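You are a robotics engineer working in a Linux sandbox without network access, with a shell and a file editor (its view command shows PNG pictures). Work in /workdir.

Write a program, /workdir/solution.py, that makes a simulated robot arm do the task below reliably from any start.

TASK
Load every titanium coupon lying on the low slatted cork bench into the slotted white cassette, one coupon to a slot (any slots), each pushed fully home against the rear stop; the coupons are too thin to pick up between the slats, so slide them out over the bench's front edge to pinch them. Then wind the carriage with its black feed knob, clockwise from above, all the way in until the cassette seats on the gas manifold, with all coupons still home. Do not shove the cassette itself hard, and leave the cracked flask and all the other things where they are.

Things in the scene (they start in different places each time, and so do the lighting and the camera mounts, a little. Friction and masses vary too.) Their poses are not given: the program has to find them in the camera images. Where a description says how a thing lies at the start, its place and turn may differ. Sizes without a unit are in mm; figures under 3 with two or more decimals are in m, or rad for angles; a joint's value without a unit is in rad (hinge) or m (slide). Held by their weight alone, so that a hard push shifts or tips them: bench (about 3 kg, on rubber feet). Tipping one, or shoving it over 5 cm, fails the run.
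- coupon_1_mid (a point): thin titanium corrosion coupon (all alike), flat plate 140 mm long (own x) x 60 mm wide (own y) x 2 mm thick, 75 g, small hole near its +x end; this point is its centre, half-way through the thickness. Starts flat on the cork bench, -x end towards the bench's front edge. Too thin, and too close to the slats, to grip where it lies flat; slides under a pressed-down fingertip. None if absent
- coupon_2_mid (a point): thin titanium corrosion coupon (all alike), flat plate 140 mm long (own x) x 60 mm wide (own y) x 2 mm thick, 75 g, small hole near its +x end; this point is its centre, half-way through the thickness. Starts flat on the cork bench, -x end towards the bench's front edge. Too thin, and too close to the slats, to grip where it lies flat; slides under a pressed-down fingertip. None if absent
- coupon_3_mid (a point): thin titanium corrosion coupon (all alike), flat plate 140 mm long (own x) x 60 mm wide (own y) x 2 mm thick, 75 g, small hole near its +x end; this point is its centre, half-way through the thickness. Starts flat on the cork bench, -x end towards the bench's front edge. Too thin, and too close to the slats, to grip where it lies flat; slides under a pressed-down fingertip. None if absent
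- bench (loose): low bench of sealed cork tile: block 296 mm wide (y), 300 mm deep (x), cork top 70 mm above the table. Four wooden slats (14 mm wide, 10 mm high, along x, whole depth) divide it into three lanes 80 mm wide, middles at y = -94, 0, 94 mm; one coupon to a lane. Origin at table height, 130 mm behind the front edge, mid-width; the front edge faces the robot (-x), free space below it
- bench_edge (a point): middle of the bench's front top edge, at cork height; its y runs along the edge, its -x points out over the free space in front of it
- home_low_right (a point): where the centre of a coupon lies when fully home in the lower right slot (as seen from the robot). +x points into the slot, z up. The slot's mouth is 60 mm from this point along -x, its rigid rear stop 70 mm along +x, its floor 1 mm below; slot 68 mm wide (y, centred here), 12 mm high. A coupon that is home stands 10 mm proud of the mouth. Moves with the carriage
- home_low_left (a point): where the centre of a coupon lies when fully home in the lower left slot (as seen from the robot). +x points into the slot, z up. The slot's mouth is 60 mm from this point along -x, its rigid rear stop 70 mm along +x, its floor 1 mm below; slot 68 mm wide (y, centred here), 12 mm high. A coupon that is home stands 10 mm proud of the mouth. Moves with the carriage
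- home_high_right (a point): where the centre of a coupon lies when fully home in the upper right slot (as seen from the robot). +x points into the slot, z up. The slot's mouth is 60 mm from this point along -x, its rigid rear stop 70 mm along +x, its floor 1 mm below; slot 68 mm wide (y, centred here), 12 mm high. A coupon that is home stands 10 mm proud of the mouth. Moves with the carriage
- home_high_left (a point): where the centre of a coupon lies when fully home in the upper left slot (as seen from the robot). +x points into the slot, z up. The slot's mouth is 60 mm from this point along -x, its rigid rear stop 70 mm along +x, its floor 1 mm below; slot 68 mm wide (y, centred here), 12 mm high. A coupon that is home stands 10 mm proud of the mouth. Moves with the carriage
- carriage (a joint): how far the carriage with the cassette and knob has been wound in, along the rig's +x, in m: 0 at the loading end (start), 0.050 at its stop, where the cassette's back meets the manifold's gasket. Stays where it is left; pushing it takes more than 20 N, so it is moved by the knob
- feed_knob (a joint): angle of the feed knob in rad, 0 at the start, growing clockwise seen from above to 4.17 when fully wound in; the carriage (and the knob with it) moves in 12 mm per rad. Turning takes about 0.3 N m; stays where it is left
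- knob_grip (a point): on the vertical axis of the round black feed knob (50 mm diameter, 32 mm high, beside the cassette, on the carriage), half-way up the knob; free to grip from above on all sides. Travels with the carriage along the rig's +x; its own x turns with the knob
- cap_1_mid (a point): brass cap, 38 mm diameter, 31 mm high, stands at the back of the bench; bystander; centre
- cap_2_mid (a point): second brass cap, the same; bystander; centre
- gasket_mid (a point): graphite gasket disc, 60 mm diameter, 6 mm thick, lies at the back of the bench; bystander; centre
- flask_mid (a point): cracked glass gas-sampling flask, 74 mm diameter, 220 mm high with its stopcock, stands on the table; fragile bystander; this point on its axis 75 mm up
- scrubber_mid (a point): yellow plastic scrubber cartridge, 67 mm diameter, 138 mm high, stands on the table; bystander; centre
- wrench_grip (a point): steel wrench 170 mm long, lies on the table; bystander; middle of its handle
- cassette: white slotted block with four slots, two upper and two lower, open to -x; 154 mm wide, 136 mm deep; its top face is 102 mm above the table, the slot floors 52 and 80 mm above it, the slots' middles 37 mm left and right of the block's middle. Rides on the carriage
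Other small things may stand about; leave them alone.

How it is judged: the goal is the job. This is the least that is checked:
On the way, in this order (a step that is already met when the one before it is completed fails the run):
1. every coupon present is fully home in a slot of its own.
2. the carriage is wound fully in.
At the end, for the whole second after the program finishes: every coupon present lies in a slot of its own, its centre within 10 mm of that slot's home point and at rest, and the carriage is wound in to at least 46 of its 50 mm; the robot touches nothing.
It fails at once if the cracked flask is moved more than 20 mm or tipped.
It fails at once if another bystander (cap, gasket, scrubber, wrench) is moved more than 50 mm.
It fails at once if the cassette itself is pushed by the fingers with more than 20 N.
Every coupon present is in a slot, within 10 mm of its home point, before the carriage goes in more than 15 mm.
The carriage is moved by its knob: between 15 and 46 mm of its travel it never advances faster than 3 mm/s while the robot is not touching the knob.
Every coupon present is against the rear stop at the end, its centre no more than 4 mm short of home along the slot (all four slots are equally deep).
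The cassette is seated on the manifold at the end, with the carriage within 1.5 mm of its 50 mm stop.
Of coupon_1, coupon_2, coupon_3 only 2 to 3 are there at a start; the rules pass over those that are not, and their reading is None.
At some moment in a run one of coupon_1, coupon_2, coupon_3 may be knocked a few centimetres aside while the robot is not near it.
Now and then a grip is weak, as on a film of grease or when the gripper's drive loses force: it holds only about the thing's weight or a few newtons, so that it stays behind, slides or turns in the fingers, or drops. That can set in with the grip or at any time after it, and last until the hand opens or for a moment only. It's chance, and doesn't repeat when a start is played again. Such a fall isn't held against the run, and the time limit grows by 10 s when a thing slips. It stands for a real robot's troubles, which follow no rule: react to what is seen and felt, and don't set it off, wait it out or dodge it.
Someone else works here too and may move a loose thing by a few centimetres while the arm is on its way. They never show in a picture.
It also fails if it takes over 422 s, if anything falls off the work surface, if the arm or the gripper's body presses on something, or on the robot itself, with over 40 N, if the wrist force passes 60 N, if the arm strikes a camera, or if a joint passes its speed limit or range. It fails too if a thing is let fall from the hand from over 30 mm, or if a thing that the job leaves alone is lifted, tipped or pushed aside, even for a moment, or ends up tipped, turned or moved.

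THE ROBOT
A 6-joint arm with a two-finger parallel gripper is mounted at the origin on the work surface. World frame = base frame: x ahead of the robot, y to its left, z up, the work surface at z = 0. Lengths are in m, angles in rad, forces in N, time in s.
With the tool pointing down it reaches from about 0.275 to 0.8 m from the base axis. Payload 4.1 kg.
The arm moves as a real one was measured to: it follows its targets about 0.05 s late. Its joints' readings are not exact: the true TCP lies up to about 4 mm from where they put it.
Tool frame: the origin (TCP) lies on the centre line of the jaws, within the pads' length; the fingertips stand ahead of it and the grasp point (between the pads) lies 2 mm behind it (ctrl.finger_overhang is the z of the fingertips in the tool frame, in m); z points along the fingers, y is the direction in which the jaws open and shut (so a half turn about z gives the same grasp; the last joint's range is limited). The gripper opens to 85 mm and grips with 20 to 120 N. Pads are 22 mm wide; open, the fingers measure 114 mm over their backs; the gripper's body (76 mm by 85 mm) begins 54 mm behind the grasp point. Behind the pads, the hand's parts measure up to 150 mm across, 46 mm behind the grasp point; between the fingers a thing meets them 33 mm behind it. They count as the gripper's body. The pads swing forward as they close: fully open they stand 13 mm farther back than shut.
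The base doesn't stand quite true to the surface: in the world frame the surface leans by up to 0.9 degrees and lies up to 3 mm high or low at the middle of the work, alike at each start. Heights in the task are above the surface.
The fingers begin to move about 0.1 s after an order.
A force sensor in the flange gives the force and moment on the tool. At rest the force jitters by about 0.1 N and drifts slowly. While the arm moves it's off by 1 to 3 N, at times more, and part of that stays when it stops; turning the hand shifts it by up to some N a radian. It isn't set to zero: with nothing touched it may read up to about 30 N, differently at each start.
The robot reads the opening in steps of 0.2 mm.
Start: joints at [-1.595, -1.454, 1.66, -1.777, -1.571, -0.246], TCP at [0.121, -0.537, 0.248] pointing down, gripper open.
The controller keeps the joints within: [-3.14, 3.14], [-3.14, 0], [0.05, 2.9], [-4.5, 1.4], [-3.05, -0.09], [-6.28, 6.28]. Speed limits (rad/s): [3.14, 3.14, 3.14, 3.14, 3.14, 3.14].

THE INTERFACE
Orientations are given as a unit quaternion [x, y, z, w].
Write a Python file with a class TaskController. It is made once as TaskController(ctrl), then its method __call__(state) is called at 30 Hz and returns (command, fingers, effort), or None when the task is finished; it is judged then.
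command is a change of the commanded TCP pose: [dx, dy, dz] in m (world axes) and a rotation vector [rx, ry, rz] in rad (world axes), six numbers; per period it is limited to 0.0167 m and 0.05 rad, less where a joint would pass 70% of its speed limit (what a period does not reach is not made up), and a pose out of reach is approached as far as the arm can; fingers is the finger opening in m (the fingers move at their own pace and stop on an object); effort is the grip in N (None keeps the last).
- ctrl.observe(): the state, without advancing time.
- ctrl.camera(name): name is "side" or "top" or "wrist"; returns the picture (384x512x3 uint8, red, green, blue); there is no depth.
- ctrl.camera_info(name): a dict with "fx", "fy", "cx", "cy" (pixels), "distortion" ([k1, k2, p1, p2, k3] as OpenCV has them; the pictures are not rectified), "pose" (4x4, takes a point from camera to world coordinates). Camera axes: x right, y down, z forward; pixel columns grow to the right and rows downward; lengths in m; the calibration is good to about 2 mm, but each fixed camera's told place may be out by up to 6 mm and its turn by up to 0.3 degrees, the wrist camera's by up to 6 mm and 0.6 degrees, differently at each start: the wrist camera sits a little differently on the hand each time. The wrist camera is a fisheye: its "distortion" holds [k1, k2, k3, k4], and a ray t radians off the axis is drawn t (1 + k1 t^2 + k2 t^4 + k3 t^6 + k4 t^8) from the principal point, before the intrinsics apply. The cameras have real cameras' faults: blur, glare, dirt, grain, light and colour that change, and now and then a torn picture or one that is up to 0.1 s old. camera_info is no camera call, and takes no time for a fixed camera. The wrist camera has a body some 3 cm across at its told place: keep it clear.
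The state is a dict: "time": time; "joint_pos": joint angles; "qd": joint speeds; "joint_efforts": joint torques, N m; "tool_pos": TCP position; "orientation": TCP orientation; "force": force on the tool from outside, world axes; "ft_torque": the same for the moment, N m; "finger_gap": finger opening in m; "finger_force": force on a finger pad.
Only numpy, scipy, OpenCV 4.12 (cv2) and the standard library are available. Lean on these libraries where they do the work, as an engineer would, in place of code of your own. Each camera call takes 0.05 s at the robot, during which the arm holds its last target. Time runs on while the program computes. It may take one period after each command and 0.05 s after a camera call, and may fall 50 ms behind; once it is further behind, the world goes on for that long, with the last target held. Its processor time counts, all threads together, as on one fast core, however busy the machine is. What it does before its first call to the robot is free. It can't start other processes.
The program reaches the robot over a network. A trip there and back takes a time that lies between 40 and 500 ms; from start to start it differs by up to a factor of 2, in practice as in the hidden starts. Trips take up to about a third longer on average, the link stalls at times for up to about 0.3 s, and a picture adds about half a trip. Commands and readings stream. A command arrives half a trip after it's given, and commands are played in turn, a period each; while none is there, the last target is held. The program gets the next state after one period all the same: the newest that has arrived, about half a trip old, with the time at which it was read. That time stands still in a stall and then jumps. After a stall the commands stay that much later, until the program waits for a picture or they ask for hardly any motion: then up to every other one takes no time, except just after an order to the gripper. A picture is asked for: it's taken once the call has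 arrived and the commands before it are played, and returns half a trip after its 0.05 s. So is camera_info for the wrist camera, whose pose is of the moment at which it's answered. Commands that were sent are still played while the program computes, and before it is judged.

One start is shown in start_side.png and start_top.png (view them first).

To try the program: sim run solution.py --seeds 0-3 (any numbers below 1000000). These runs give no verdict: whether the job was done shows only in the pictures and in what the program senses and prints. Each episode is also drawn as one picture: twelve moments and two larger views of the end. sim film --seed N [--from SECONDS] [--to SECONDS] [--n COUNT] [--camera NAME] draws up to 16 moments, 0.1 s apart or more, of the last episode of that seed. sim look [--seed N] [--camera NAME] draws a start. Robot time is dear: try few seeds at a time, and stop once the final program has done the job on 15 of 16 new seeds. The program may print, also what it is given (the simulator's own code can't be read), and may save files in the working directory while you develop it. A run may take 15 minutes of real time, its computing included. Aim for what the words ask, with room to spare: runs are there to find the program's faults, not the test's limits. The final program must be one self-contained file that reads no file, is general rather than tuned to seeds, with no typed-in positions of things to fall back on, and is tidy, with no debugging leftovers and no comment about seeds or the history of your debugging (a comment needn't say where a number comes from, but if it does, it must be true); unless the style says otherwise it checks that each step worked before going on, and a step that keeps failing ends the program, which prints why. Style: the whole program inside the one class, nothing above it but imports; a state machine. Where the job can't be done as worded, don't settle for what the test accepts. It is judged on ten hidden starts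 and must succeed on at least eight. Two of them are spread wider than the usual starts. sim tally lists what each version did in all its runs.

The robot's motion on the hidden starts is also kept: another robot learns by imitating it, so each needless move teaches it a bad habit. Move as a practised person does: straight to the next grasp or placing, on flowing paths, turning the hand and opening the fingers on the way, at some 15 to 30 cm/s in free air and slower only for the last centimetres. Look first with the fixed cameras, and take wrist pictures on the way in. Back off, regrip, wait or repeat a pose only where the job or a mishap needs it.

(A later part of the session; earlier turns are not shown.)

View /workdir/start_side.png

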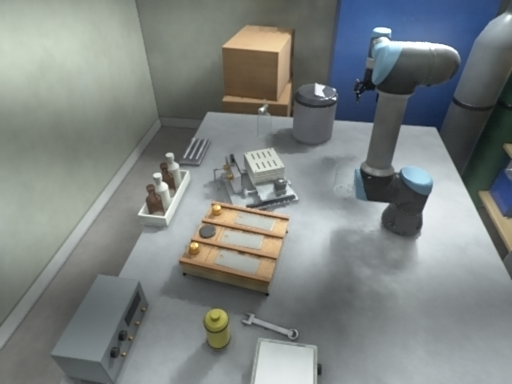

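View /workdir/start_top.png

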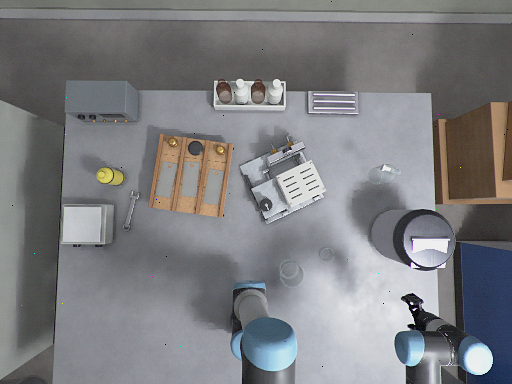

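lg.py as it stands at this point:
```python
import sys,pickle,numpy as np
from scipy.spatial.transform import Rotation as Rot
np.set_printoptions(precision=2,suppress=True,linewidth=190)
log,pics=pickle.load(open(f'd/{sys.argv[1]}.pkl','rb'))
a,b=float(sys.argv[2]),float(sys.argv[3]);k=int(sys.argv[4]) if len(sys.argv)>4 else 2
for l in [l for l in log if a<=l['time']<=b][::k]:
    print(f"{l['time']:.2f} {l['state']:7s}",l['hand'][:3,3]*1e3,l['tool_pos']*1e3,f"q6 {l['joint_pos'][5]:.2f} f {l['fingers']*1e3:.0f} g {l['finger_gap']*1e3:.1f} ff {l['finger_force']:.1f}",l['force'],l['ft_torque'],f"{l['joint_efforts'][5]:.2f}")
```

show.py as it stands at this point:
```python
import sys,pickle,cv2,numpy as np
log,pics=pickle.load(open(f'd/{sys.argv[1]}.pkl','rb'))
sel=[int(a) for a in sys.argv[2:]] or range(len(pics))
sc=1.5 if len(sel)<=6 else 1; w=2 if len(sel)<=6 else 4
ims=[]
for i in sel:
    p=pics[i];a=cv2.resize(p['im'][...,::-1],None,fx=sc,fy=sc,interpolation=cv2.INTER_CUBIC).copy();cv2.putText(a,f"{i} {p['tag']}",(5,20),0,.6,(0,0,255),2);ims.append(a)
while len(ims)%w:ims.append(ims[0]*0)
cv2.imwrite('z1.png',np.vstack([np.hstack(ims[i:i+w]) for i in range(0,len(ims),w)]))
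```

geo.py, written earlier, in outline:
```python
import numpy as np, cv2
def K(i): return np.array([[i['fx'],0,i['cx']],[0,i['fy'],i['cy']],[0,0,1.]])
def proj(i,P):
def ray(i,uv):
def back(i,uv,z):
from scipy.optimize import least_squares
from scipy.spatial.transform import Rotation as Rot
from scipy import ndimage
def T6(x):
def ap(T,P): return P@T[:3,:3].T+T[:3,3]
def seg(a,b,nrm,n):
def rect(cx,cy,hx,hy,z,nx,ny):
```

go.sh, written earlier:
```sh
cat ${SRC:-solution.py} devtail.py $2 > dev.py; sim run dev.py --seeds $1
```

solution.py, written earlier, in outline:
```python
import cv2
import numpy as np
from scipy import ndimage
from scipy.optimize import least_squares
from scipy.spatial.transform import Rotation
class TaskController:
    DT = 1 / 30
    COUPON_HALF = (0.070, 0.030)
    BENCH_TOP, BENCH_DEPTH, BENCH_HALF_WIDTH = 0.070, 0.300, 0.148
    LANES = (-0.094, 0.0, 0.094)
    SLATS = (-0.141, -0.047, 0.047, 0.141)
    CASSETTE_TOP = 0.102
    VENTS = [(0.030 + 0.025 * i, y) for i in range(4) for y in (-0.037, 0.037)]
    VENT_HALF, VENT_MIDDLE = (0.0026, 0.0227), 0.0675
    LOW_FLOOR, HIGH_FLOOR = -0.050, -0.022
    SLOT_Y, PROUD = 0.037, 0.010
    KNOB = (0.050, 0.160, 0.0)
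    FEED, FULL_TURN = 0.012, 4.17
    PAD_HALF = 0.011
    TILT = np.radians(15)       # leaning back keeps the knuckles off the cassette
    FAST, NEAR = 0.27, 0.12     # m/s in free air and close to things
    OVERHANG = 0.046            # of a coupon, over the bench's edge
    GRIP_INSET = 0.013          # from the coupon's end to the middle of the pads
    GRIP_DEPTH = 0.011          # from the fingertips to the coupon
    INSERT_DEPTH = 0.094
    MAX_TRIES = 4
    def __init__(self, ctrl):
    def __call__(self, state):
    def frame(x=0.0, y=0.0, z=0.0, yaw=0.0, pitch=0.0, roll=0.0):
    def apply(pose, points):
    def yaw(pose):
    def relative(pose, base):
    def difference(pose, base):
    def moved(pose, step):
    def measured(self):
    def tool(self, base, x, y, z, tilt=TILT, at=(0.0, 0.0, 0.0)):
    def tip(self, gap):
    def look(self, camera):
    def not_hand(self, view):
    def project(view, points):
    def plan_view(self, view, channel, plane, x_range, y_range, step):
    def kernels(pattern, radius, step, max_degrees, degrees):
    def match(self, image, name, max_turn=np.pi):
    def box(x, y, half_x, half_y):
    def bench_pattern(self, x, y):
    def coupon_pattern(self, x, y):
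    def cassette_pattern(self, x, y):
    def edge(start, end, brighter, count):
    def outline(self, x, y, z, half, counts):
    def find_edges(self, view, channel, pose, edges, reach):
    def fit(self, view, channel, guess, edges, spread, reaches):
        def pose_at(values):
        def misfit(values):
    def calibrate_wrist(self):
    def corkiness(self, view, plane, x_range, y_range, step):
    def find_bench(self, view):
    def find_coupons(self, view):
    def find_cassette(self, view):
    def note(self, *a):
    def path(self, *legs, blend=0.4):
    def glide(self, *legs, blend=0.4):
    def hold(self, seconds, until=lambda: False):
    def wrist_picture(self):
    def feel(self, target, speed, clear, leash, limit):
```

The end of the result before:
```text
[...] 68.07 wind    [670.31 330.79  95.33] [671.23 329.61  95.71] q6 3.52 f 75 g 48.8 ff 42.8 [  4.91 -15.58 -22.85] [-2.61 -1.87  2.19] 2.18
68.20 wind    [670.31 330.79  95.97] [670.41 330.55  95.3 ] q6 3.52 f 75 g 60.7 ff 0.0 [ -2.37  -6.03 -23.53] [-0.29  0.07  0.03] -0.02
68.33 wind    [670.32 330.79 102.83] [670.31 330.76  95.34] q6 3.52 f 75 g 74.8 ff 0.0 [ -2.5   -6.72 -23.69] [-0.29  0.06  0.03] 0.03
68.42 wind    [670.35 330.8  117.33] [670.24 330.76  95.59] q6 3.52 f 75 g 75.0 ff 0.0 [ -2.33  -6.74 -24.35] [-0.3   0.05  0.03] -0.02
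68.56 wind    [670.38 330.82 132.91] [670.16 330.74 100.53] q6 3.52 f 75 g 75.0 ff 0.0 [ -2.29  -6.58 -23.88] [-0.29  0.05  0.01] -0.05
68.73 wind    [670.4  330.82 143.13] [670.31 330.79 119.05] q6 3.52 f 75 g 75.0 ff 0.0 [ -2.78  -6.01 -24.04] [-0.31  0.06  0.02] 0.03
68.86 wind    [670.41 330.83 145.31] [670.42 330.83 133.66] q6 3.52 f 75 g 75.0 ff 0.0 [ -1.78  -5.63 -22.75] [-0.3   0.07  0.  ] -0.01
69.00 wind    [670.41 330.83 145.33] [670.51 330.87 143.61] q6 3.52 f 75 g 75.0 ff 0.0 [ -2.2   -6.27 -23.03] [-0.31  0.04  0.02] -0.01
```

```bash
cd /workdir; cat > x_drop.py <<'E'

_B2=TaskController
class TaskController(_B2):
    n=0
    def carry(s):
        s.n+=1; s.slot=(0.037,s.HIGH_FLOOR)
        before = s.nose_at(-0.020, 0.025 - s.slot[1])
        up = s.moved(s.hand, (0, 0, 0.015))
        out = s.moved(s.hand, s.bench[:3, :3] @ (-0.06, 0, 0.055))
        P=s.path((up, s.NEAR), (out, s.FAST), (before, s.FAST))
        k={1:int(len(P)*.72),2:int(len(P)*.36),3:len(P)-3}[s.n]
        for i,p in enumerate(P):
            if i==k: s.fingers=0.061; lost=p
            yield p
        s.fingers=0.085
        yaw=s.yaw(lost)
        yield from s.glide((s.tool(s.frame(lost[0,3],lost[1,3],0,yaw),-0.03,0,0.17),s.FAST))
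        yield from s.wrist_picture(); s.note('lost',lost); s.look('top'); s.look('side')
        if s.n==1 and PICK:
            pass
        return 'approach' if s.coupons else 'done'
PICK=0
E
cat > x_pick.py <<'E'

_B2=TaskController
class TaskController(_B2):
    def carry(s):
        s.slot=(0.037,s.HIGH_FLOOR)
        C=s.bench@s.frame(-0.11,s.coupon[1,3],-0.069+s.touch_offset)
        yield from s.glide((s.moved(s.hand,(0,0,.015)),s.NEAR),(s.grip_pose(C,0.09),s.FAST),(s.grip_pose(C,0.015),s.NEAR))
        yield from s.open_to(0.075)
        yield from s.glide((s.grip_pose(C,0.08),s.NEAR)); yield from s.wrist_picture()
        for eff in (25,50):
            g=0.068
            s.fingers=g
            at=(0,0,s.tip(g))
            yield from s.glide((s.tool(C,-0.056,0,0.006,0,at),s.NEAR))
            f=yield from s.feel(s.tool(C,-0.056,0,-0.008,0,at),0.02,0.001,0.001,3.0)
            h=s.apply(s.relative(s.measured(),C),at)[2]+f*4e-5
            s.note('table',h,f)
            G=s.tool(C,-0.056,0,h+0.0002,0,(0,0,s.tip(0.059)))
            yield from s.glide((G,s.NEAR),blend=.2)
            s.effort=eff
            ok=yield from s.close_on(0.06)
            yield from s.hold(.4)
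            s.note('grip',ok,s.now['finger_gap'],s.now['finger_force'],s.now['force'])
            yield from s.glide((s.moved(G,(0,0,.02)),s.NEAR)); yield from s.wrist_picture()
            s.note('lifted',s.now['finger_gap'],s.now['finger_force'],s.now['force'])
            if s.now['finger_gap']>.055:
                yield from s.glide((s.moved(G,(0,0,.10)),s.FAST),(s.moved(G,(0,.1,.10)),s.FAST),(s.moved(G,(0,0,.10)),s.FAST)); yield from s.wrist_picture()
                s.note('shaken',s.now['finger_gap'],s.now['finger_force'],s.now['force'])
                yield from s.glide((s.moved(G,(0,0,.003)),s.NEAR))
            yield from s.open_to(.07)
        return 'done'
E
sh go.sh 4 x_pick.py | grep -v locate; sh go.sh 3 x_drop.py | grep -v locate;sh go.sh 9 x_drop.py | grep -v locate; ls -t d | head -3
```

```text
seed 4: ran (32.13 s, 0.92 s of it while the program computed)
  peaks (forces smoothed over 0.04 s; joint_speed as a share of its limit): {'wrist_N': 38.89, 'joint_speed': 0.32}
  printed:
    id 082311_1945
      0.3 survey: bench [473.3 -94.9  70. ] [-8.51  0.    0.  ] 0.8714 1.0000
      0.3 survey: cassette [473.8 181.7 102. ] [10.05  0.    0.  ] 0.2478 1.0000
      0.3 survey: coupon [132.5   3.9   1. ] [3.76 0.   0.  ] 0.8597 1.0000
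      0.3 survey: coupon [140.8 -96.4   1. ] [1.73 0.   0.  ] 0.8422 1.0000
      0.3 survey: coupon [118.  97.   1.] [-0.6  0.   0. ] 0.8248 1.0000
      8.1 slide: touch -0.0017 3.8308
      20.2 carry: table -0.0008 10.2315
      20.8 carry: grip False 0.0656 0.0000 [-16.6737  -2.2371  -6.2625]
      21.9 carry: lifted 0.0571 26.8257 [-16.7896  -2.0035  -5.986 ]
      23.8 carry: shaken 0.0479 0.0000 [-16.346   -2.1451  -6.0602]
      28.0 carry: table 0.0006 4.3098
      29.1 carry: grip False 0.0482 12.8486 [-21.4796  -7.2274  19.5672]
      30.2 carry: lifted 0.0479 0.0000 [-16.1145  -2.6856  -6.1838]
seed 4 drawn, picture: /workdir/pics/film_5_4.png
1 run
seed 3: ran (24.91 s, 1.42 s of it while the program computed)
  peaks (forces smoothed over 0.04 s; joint_speed as a share of its limit): {'wrist_N': 34.45, 'joint_speed': 0.29}
  printed:
    id 082350_773
      0.3 survey: bench [389.2 280.9  70. ] [0.19 0.   0.  ] 0.8103 0.9643
      0.3 survey: cassette [ 563.4 -293.8  102. ] [-0.2  0.   0. ] 0.2432 1.0000
      0.3 survey: coupon [124.1 -92.6   1. ] [-4.15  0.    0.  ] 0.8894 1.0000
      0.3 survey: coupon [120.4   2.1   1. ] [-2.11  0.    0.  ] 0.8747 1.0000
      0.3 survey: coupon [92.8 93.6  1. ] [-0.63  0.    0.  ] 0.8673 1.0000
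    9.3 s: the coupon is not felt; trying again.
    13.9 s: the coupon is not felt; trying again.
    18.7 s: the coupon is not felt; trying again.
    Giving up: the coupon is not felt.
seed 3 drawn, picture: /workdir/pics/film_6_3.png
1 run
seed 9: ran (45.59 s, 1.24 s of it while the program computed)
  peaks (forces smoothed over 0.04 s; joint_speed as a share of its limit): {'wrist_N': 11.69, 'joint_speed': 0.28}
  printed:
    id 082426_841
      0.3 survey: bench [536.2 208.3  70. ] [18.44  0.    0.  ] 0.6841 0.8452
      0.3 survey: cassette [ 505.4 -170.2  102. ] [-11.89   0.     0.  ] 0.2414 1.0000
      0.3 survey: coupon [130.5 -96.2   1. ] [-3.15  0.    0.  ] 0.8090 0.9844
      0.3 survey: coupon [138.9   4.2   1. ] [-1.7  0.   0. ] 0.7641 0.9844
      0.3 survey: coupon [115.4  94.3   1. ] [-4.18  0.    0.  ] 0.7579 1.0000
      9.5 slide: touch -0.0031 3.1027
      16.8 carry: lost [397.7 -52.6 127. ] [  -4.06  -15.12 -179.98]
      22.4 slide: touch -0.0031 3.6834
      30.8 carry: lost [438.3 143.3 125. ] [  14.43  -15.34 -179.99]
      35.7 slide: touch -0.0024 3.5244
      43.4 carry: lost [ 369.  -103.4  127.9] [ -11.87  -15.   -180.  ]
seed 9 drawn, picture: /workdir/pics/film_7_9.png
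1 run
082426_841.pkl
082350_773.pkl
082311_1945.pkl
```

```bash
cd /workdir; python3 lg.py 082350_773 6.5 9.4 3; python3 lg.py 082311_1945 19.6 24 3;  python3 show.py 082311_1945 4 5 6 7; cp z1.png z2.png; python3 - <<'E'
import pickle
log,pics=pickle.load(open('d/082426_841.pkl','rb'));print([(i,p['tag']) for i,p in enumerate(pics)])
log,pics=pickle.load(open('d/082350_773.pkl','rb'))
for p in pics[2:]:print(p['mem']['bench'][:3,3],p['mem']['mount'][:3,3])
E
python3 show.py 082426_841 4 5 6 9 10 11 14 15 16
```

View /workdir/z1.png

View /workdir/z2.png

```text
6.51 slide   [412.43 188.6  138.15] [389.49 188.31 145.  ] q6 0.15 f 0 g 0.0 ff 0.0 [ 6.47 -0.06  0.05] [-0.    0.36  0.02] -0.01
6.62 slide   [436.92 188.92 130.83] [389.61 188.3  144.96] q6 0.15 f 0 g 0.0 ff 0.0 [ 5.96  0.3  -0.1 ] [0.01 0.39 0.02] -0.03
6.68 slide   [462.79 189.26 123.11] [390.47 188.33 144.69] q6 0.15 f 0 g 0.0 ff 0.0 [4.65 0.25 0.44] [-0.01  0.49  0.01] -0.05
6.78 slide   [488.59 189.6  115.37] [397.86 188.51 142.68] q6 0.15 f 0 g 0.0 ff 0.0 [ 4.95 -0.03 -0.01] [-0.01  0.57  0.02] -0.10
6.91 slide   [511.54 189.9  107.17] [421.93 188.85 135.63] q6 0.14 f 0 g 0.0 ff 0.0 [ 6.22 -0.48  0.36] [-0.    0.44  0.02] -0.02
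7.00 slide   [524.97 190.08  98.33] [445.23 189.09 128.53] q6 0.13 f 0 g 0.0 ff 0.0 [ 6.59 -0.22  0.74] [-0.01  0.38  0.02] 0.10
7.10 slide   [528.47 190.13  91.8 ] [471.15 189.38 120.65] q6 0.12 f 0 g 0.0 ff 0.0 [ 7.02  0.03 -0.4 ] [-0.03  0.38  0.  ] 0.04
7.20 slide   [528.59 190.13  89.59] [496.55 189.69 112.81] q6 0.11 f 0 g 0.0 ff 0.0 [ 6.92 -0.55  0.39] [-0.01  0.3   0.02] 0.05
7.32 slide   [528.59 190.13  89.  ] [519.47 189.92 102.79] q6 0.11 f 0 g 0.0 ff 0.0 [ 7.26 -0.15  0.34] [0.   0.14 0.02] 0.11
7.41 slide   [528.58 190.13  87.9 ] [527.22 189.99  95.07] q6 0.11 f 0 g 0.0 ff 0.0 [ 7.34  0.36 -0.76] [-0.    0.23  0.01] 0.04
7.52 slide   [528.58 190.13  87.58] [528.73 190.05  90.33] q6 0.11 f 0 g -0.0 ff 8.2 [ 0.19 -1.34 15.4 ] [-0.3   1.1  -0.07] 0.09
7.59 slide   [528.58 190.13  87.48] [529.04 190.13  90.35] q6 0.11 f 0 g -0.0 ff 7.3 [ 0.7  -2.1  14.76] [-0.36  0.99 -0.07] 0.04
7.66 slide   [528.58 190.13  87.46] [529.18 190.17  90.16] q6 0.11 f 0 g -0.0 ff 10.2 [-1.49 -2.21 20.82] [-0.45  1.21 -0.1 ] 0.02
7.81 slide   [528.58 190.13  87.45] [529.68 190.24  89.82] q6 0.11 f 0 g -0.0 ff 15.5 [-5.95 -2.73 31.23] [-0.61  1.59 -0.13] -0.01
7.88 slide   [528.58 190.13  87.44] [529.74 190.26  89.8 ] q6 0.11 f 0 g -0.0 ff 15.8 [-5.83 -2.73 32.06] [-0.64  1.62 -0.14] 0.00
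7.99 slide   [528.58 190.13  87.44] [529.77 190.27  89.8 ] q6 0.11 f 0 g -0.0 ff 15.9 [-5.77 -2.6  31.94] [-0.64  1.62 -0.15] 0.01
8.12 slide   [528.58 190.13  87.44] [529.77 190.26  89.8 ] q6 0.11 f 0 g -0.0 ff 16.0 [-5.81 -2.92 32.07] [-0.66  1.65 -0.15] 0.06
8.22 slide   [528.58 190.13  87.44] [529.77 190.25  89.79] q6 0.11 f 0 g -0.0 ff 16.0 [-6.11 -2.76 32.04] [-0.66  1.65 -0.16] 0.02
8.32 slide   [528.58 190.13  87.44] [529.77 190.25  89.79] q6 0.11 f 0 g -0.0 ff 16.0 [-6.26 -2.74 31.87] [-0.67  1.66 -0.15] 0.04
8.43 slide   [528.58 190.13  87.44] [529.77 190.25  89.79] q6 0.11 f 0 g -0.0 ff 16.0 [-5.9  -2.91 32.36] [-0.69  1.66 -0.16] 0.01
8.50 slide   [528.58 190.13  87.44] [529.77 190.25  89.79] q6 0.11 f 0 g -0.0 ff 16.0 [-6.28 -2.95 32.05] [-0.69  1.66 -0.16] 0.01
8.62 slide   [528.58 190.13  87.44] [529.77 190.25  89.79] q6 0.11 f 0 g -0.0 ff 16.0 [-6.4  -2.51 31.94] [-0.7   1.66 -0.15] -0.01
8.72 slide   [528.58 190.13  87.44] [529.77 190.25  89.8 ] q6 0.11 f 0 g -0.0 ff 16.0 [-6.   -2.81 32.26] [-0.7   1.67 -0.15] 0.05
8.82 slide   [528.58 190.13  87.44] [529.77 190.24  89.79] q6 0.11 f 0 g -0.0 ff 16.0 [-6.38 -2.81 32.07] [-0.68  1.66 -0.16] 0.02
8.91 slide   [528.58 190.13  87.44] [529.77 190.25  89.79] q6 0.11 f 0 g -0.0 ff 16.0 [-6.28 -2.79 32.02] [-0.7   1.65 -0.15] -0.00
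9.00 slide   [528.58 190.13  87.44] [529.77 190.25  89.79] q6 0.11 f 0 g -0.0 ff 16.0 [-5.77 -2.91 32.  ] [-0.7   1.66 -0.16] -0.02
9.12 slide   [528.58 190.13  87.44] [529.77 190.25  89.79] q6 0.11 f 0 g -0.0 ff 16.0 [-6.04 -2.92 32.07] [-0.69  1.67 -0.15] -0.01
9.22 slide   [528.58 190.13  87.44] [529.77 190.24  89.79] q6 0.11 f 0 g -0.0 ff 16.0 [-5.81 -2.73 31.92] [-0.7   1.66 -0.15] 0.00
9.31 approach [528.36 190.13  87.84] [529.77 190.25  89.79] q6 0.11 f 0 g -0.0 ff 16.0 [-6.28 -2.71 32.07] [-0.69  1.67 -0.14] 0.00
9.40 approach [525.36 190.14  93.09] [529.78 190.24  89.81] q6 0.11 f 0 g -0.0 ff 16.0 [-6.17 -2.9  32.25] [-0.7   1.65 -0.15] 0.07
19.61 carry   [ 300.63 -169.61    8.77] [ 300.63 -169.62    9.63] q6 -0.77 f 68 g 68.1 ff 0.0 [-16.22  -2.18  -5.4 ] [-0.03  0.42 -0.07] -0.01
19.74 carry   [ 300.63 -169.61    8.48] [ 300.63 -169.61    9.25] q6 -0.77 f 68 g 68.1 ff 0.0 [-16.42  -2.22  -5.41] [-0.04  0.44 -0.05] -0.00
19.83 carry   [ 300.63 -169.61    8.21] [ 300.63 -169.61    9.06] q6 -0.77 f 68 g 68.1 ff 0.0 [-16.6   -2.29  -4.97] [-0.05  0.44 -0.06] 0.05
19.94 carry   [ 300.62 -169.61    8.  ] [ 300.63 -169.61    8.85] q6 -0.77 f 68 g 68.1 ff 0.0 [-16.49  -1.71  -5.16] [-0.02  0.45 -0.07] -0.02
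20.04 carry   [ 300.62 -169.61    7.77] [ 300.63 -169.61    8.6 ] q6 -0.77 f 68 g 68.1 ff 0.0 [-16.16  -2.13  -5.69] [-0.03  0.44 -0.06] 0.03
20.11 carry   [ 300.62 -169.61    7.56] [ 300.63 -169.61    8.4 ] q6 -0.77 f 68 g 68.1 ff 0.5 [-16.65  -1.8   -4.89] [ 0.02  0.46 -0.06] -0.03
20.23 carry   [ 300.63 -169.61    9.37] [ 300.68 -169.66    8.24] q6 -0.77 f 68 g 68.1 ff 8.1 [-21.38   1.88  11.  ] [1.58 1.71 0.14] 0.22
20.33 carry   [ 300.64 -169.62   11.19] [ 300.72 -169.69    8.15] q6 -0.77 f 68 g 68.1 ff 13.3 [-24.92   4.41  21.48] [2.66 2.55 0.28] 0.33
20.38 carry   [ 300.64 -169.62   11.19] [ 300.73 -169.7     8.1 ] q6 -0.77 f 48 g 68.1 ff 15.9 [-26.36   5.83  26.17] [3.19 2.99 0.35] 0.49
20.54 carry   [ 300.64 -169.62   11.19] [ 300.62 -169.6     8.65] q6 -0.77 f 48 g 68.1 ff 0.0 [-16.56  -2.66  -5.99] [-0.05  0.45 -0.06] -0.04
20.63 carry   [ 300.64 -169.62   11.19] [ 300.67 -169.64   10.78] q6 -0.77 f 48 g 68.1 ff 0.0 [-16.85  -2.62  -5.17] [-0.04  0.43 -0.07] 0.00
20.71 carry   [ 300.64 -169.62   11.19] [ 300.7  -169.68   11.29] q6 -0.77 f 48 g 68.1 ff 0.0 [-16.68  -2.51  -5.51] [-0.03  0.44 -0.07] -0.03
20.84 carry   [ 300.64 -169.62   11.84] [ 300.79 -169.81   11.41] q6 -0.77 f 48 g 58.2 ff 24.3 [-18.2   -0.57   6.26] [ 0.51  0.95 -0.01] 0.05
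20.94 carry   [ 300.64 -169.62   16.05] [ 300.84 -169.86   11.48] q6 -0.77 f 48 g 58.0 ff 24.3 [-18.58  -0.44   5.29] [ 0.54  0.96 -0.02] 0.03
21.02 carry   [ 300.64 -169.62   23.9 ] [ 300.83 -169.86   11.48] q6 -0.77 f 48 g 58.0 ff 24.4 [-18.94  -0.32   5.25] [ 0.55  0.95 -0.02] 0.01
21.10 carry   [ 300.64 -169.62   29.7 ] [ 300.82 -169.84   11.51] q6 -0.77 f 48 g 58.0 ff 24.7 [-18.16  -0.64   3.82] [ 0.4   0.81 -0.02] 0.01
21.24 carry   [ 300.64 -169.62   31.16] [ 300.51 -169.48   14.06] q6 -0.77 f 48 g 57.6 ff 26.8 [-16.64  -2.59  -6.6 ] [-0.06  0.44 -0.06] -0.03
21.34 carry   [ 300.64 -169.62   31.19] [ 300.5  -169.47   20.91] q6 -0.77 f 48 g 57.3 ff 26.9 [-16.68  -1.93  -7.54] [-0.03  0.48 -0.06] 0.03
21.43 carry   [ 300.64 -169.62   31.19] [ 300.65 -169.63   27.65] q6 -0.77 f 48 g 57.3 ff 26.8 [-16.32  -2.55  -5.52] [-0.04  0.46 -0.05] -0.02
21.95 carry   [ 300.64 -169.62   32.64] [ 300.59 -169.56   31.15] q6 -0.77 f 48 g 57.1 ff 26.8 [-16.83  -1.85  -6.06] [-0.02  0.5  -0.06] 0.02
22.04 carry   [ 300.64 -169.62   42.2 ] [ 300.59 -169.56   31.15] q6 -0.77 f 48 g 57.1 ff 26.8 [-16.51  -1.8   -6.23] [-0.02  0.5  -0.07] -0.04
22.13 carry   [ 300.64 -169.61   63.14] [ 300.59 -169.57   31.15] q6 -0.77 f 48 g 57.1 ff 26.8 [-16.88  -1.85  -6.16] [-0.03  0.5  -0.08] 0.01
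22.25 carry   [ 300.64 -167.96   88.03] [ 300.49 -169.45   32.35] q6 -0.77 f 48 g 57.1 ff 26.9 [-16.16  -1.06  -7.78] [-0.01  0.49 -0.07] -0.04
22.35 carry   [ 300.64 -157.96  105.04] [ 300.31 -169.26   40.71] q6 -0.77 f 48 g 56.9 ff 26.8 [-15.36  -2.18  -9.6 ] [-0.02  0.49 -0.05] -0.07
22.42 carry   [ 300.64 -136.7   110.78] [ 300.32 -169.27   52.77] q6 -0.77 f 48 g 56.4 ff 26.7 [-15.7   -2.05  -8.95] [-0.03  0.47 -0.06] -0.00
22.55 carry   [ 300.64 -110.28  111.19] [ 300.71 -168.24   85.62] q6 -0.77 f 48 g 48.4 ff 0.0 [-15.67  -3.45  -5.1 ] [-0.19  0.42 -0.07] 0.19
22.60 carry   [300.64 -89.86 111.19] [ 300.84 -165.3    96.24] q6 -0.76 f 48 g 47.9 ff 0.0 [-15.88  -3.85  -5.29] [-0.23  0.43 -0.06] 0.39
22.72 carry   [300.64 -89.86 111.19] [ 300.91 -148.    109.54] q6 -0.73 f 48 g 47.9 ff 0.0 [-16.73  -0.8   -2.57] [ 0.27  0.42 -0.06] -0.49
22.85 carry   [ 300.64 -110.27  111.19] [ 300.74 -117.43  111.33] q6 -0.66 f 48 g 47.9 ff 0.0 [-17.73  -3.43  -6.08] [-0.06  0.43 -0.06] -0.24
22.94 carry   [ 300.64 -136.7   111.19] [300.64 -95.62 111.23] q6 -0.61 f 48 g 47.9 ff 0.0 [-15.81  -2.38  -6.46] [ 0.14  0.44 -0.06] -0.76
23.04 carry   [ 300.64 -157.96  111.19] [300.66 -89.99 111.25] q6 -0.60 f 48 g 47.9 ff 0.0 [-16.28   1.48  -5.16] [ 0.37  0.46 -0.07] -1.07
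23.12 carry   [ 300.64 -167.96  111.19] [ 300.78 -105.1   111.35] q6 -0.63 f 48 g 47.9 ff 0.0 [-16.99  -6.28  -6.72] [-0.76  0.44 -0.08] 2.26
23.23 carry   [ 300.64 -169.61  111.19] [ 300.75 -129.65  111.29] q6 -0.69 f 48 g 47.9 ff 0.0 [-16.92  -1.02  -4.68] [-0.07  0.46 -0.07] 0.41
23.30 carry   [ 300.64 -169.62  111.19] [ 300.71 -146.1   111.28] q6 -0.73 f 48 g 47.9 ff 0.0 [-16.9   -4.13  -5.68] [-0.41  0.46 -0.07] 1.44
23.43 carry   [ 300.64 -169.62  111.16] [ 300.6  -164.09  111.17] q6 -0.76 f 48 g 47.9 ff 0.0 [-15.77  -3.57  -5.19] [-0.25  0.42 -0.05] 0.53
23.93 carry   [ 300.64 -169.62  109.7 ] [ 300.64 -169.61  111.2 ] q6 -0.77 f 48 g 47.9 ff 0.0 [-16.38  -2.45  -5.81] [-0.05  0.43 -0.07] -0.01
[(0, 'survey 0.3'), (1, 'survey 1.6'), (2, 'locate 5.9'), (3, 'locate 12.8'), (4, 'carry 16.8'), (5, 'carry 17.2'), (6, 'carry 17.7'), (7, 'locate 20.0'), (8, 'locate 25.7'), (9, 'carry 30.8'), (10, 'carry 31.3'), (11, 'carry 31.7'), (12, 'locate 33.5'), (13, 'locate 38.7'), (14, 'carry 43.4'), (15, 'carry 43.8'), (16, 'carry 44.2')]
[0.38918252 0.28086854 0.07      ] [ 0.07173045  0.00591914 -0.12273606]
[0.38867798 0.2798718  0.06243712] [ 0.07173045  0.00591914 -0.12273606]
[0.38873694 0.28016177 0.06295702] [ 0.07173045  0.00591914 -0.12273606]
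[0.38886676 0.27995636 0.06360064] [ 0.07173045  0.00591914 -0.12273606]
```

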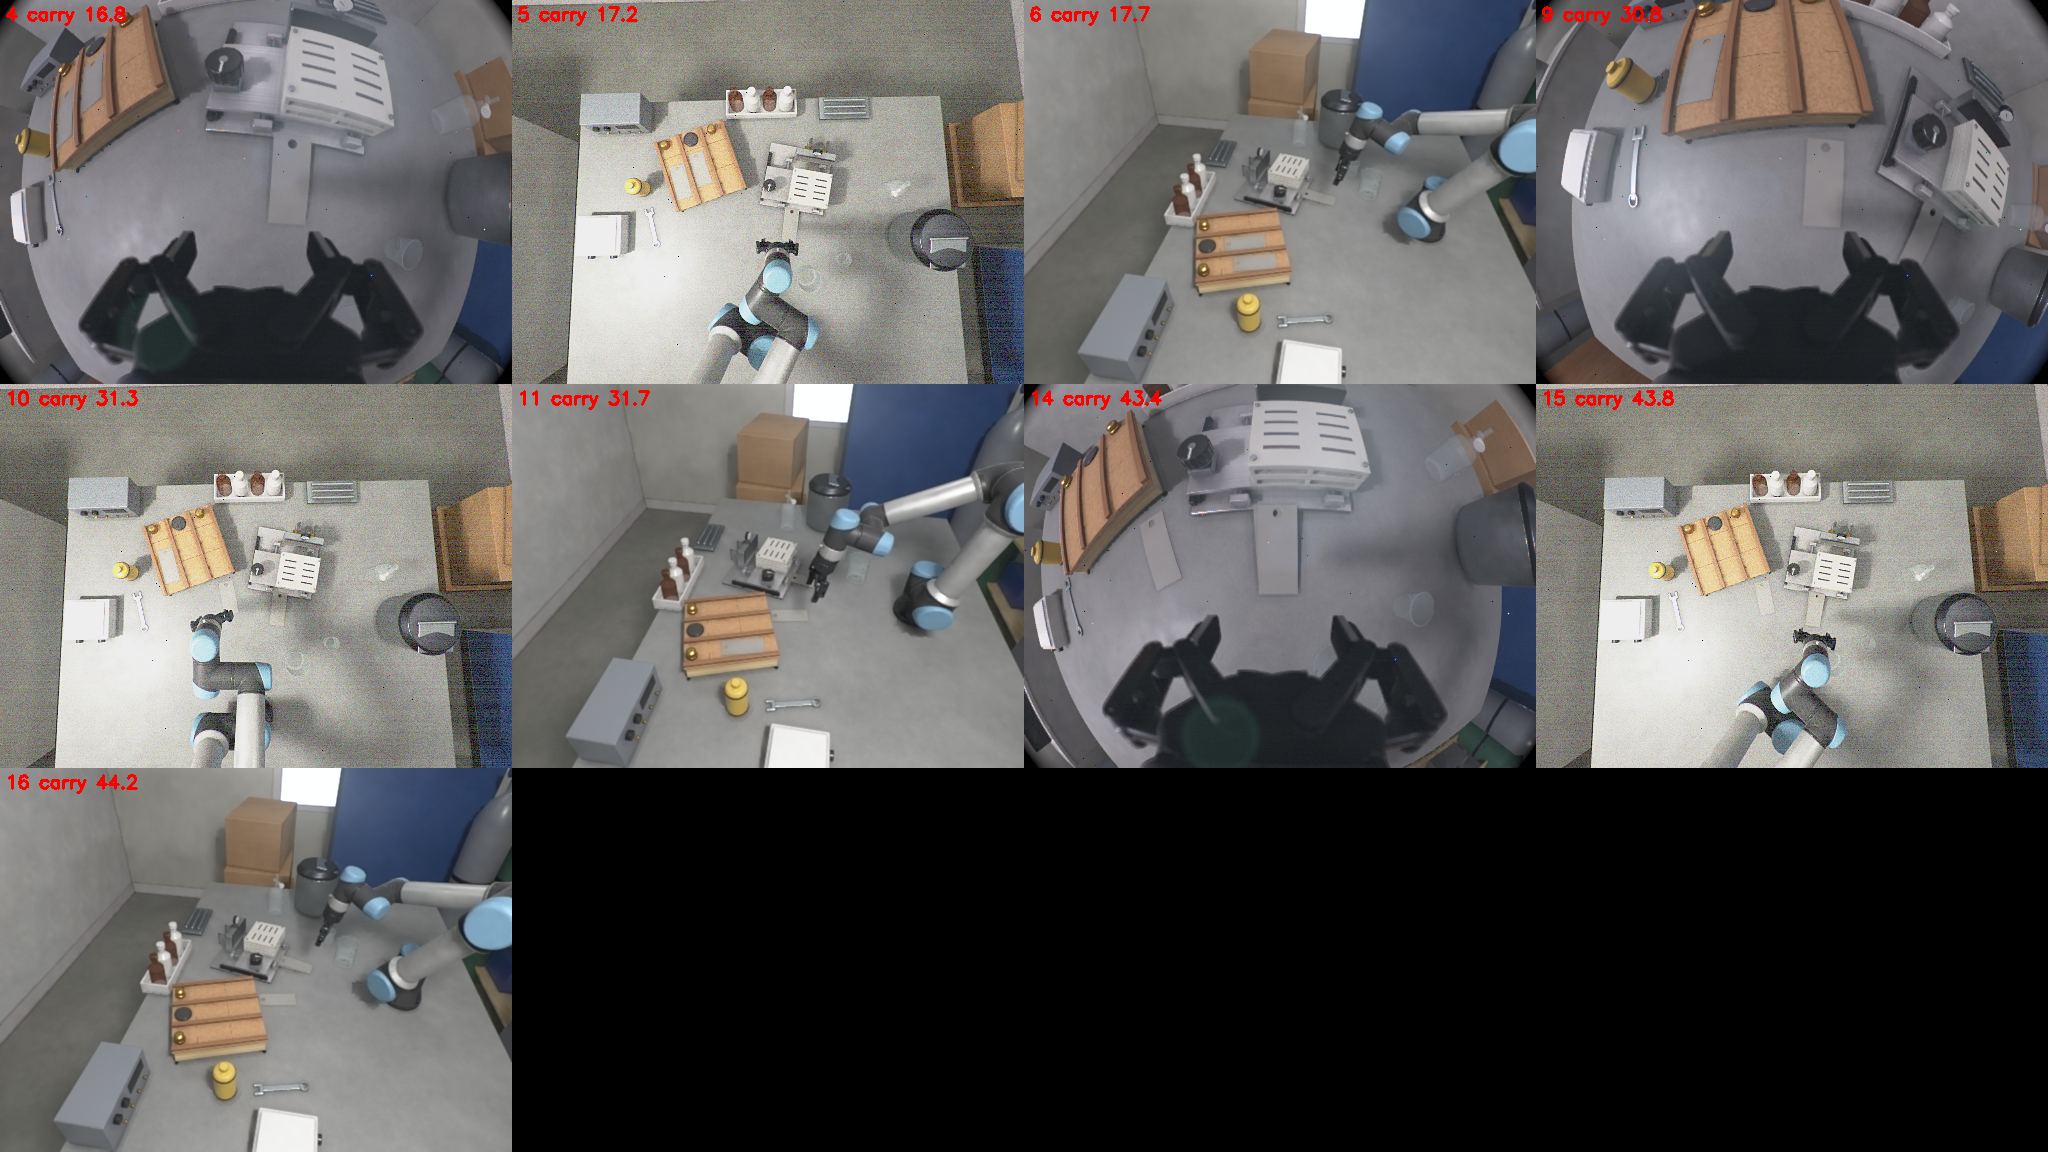

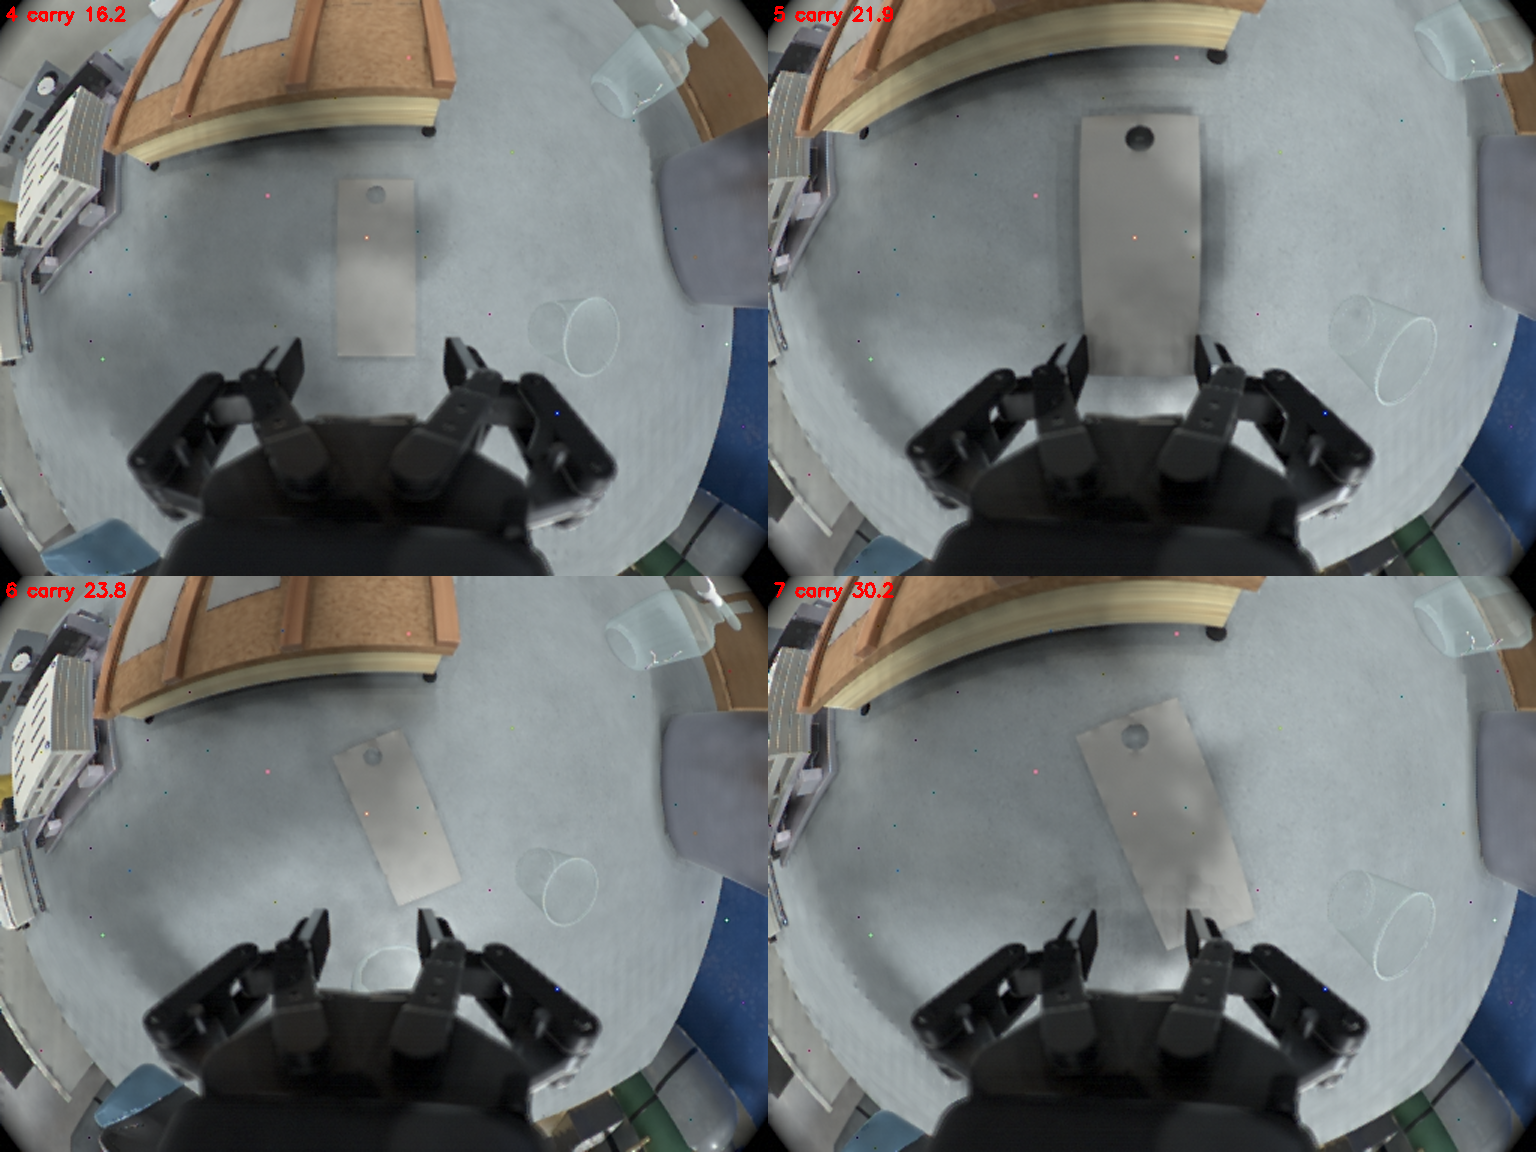

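```bash
cd /workdir; cat > off.py <<'E'
import solution,pickle
from geo import *
np.set_printoptions(precision=4,suppress=True,linewidth=170)
class C:
    finger_overhang=.017
    def camera(s,n): return s.p['im']
    def observe(s): return s.p['st']
    def camera_info(s,n): return s.p['info']
_t=None
def load(name): return pickle.load(open(f'd/{name}.pkl','rb'))[1]
def ctl(p,note=True):
    global _t
    if _t is None:_t=solution.TaskController(C())
    t=_t;t.ctrl.p=p
    for k,v in p['mem'].items():
        if k!='id':setattr(t,k,v)
    def nt(n,*a): print('  ',n,*[f'{np.round(x[:3,3]*1e3,1)} {np.round(Rot.from_matrix(x[:3,:3]).as_euler("ZYX",degrees=True),2)}' if getattr(x,'shape',0)==(4,4) else np.round(x,4) for x in a])
    t.note=nt if note else (lambda *a:0)
    return t,t.look(p['cam'])
def draw(p,v,items,sc=3,crop=None):
    im=cv2.resize(p['im'][...,::-1],None,fx=sc,fy=sc,interpolation=cv2.INTER_CUBIC).copy()
    for P in items:
        for u in proj(v,P): cv2.circle(im,tuple((((u+.5)*sc-.5)*16).astype(int)),24,(0,0,255),-1,cv2.LINE_AA,4)
    return im if crop is None else im[crop[1]*sc:crop[3]*sc,crop[0]*sc:crop[2]*sc]
E
python3 - <<'E'
from off import *
out=[]
for n in ['082350_773','082426_841']:
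    P=load(n);t,v=ctl(P[2]);t.find_bench(v);cs=t.find_coupons(v)
    E=np.vstack([t.outline(.15,0,.01,(.15,.148),(30,1))[:60],t.outline(.15,0,0,(.15,.148),(1,30))[2:]]+[np.c_[ap(c,t.outline(0,0,.001,(.07,.03),(10,5))[:,:3]),np.zeros((30,6))] for c in cs])
    a=draw(P[2],v,[ap(t.bench,E[:,:3])],3,(90,0,430,260))
    m=t.mount;t,v=ctl(P[1]);v['pose']=t.measured()@m;g=t.now['finger_gap'];tip=t.tip(g);print(g,tip)
    b=draw(P[1],v,[ap(t.measured(),np.array([[x,s*g/2,z] for s in(-1,1) for x in(-.011,0,.011) for z in(tip,tip-.03)]))],3,(90,220,430,384))
    out.append(np.vstack([a,b]))
cv2.imwrite('z1.png',np.hstack(out))
E
```

View /workdir/z1.png

```text
   bench [388.7 279.9  62.4] [0.46 0.09 0.01] 0.6967 0.8831
   coupon [132.9 -90.9   1. ] [-4.18  0.    0.  ] 0.8157 0.5
   coupon [130.4   7.5   1. ] [-2.  0.  0.] 0.7891 0.5
   coupon [101.6 103.8   1. ] [-0.87  0.    0.  ] 0.7581 0.5
0.085344 0.0038129955775590488
   bench [535.2 204.6  71.7] [18.7  -0.39 -0.02] 0.6634 0.9296
   coupon [127.1 -95.1   1. ] [-1.71  0.    0.  ] 0.8579 0.9844
   coupon [134.5   4.4   1. ] [-1.42  0.    0.  ] 0.8361 0.9844
   coupon [111.  94.   1.] [-3.76  0.    0.  ] 0.7269 0.9844
0.085344 0.0038129955775590488
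```

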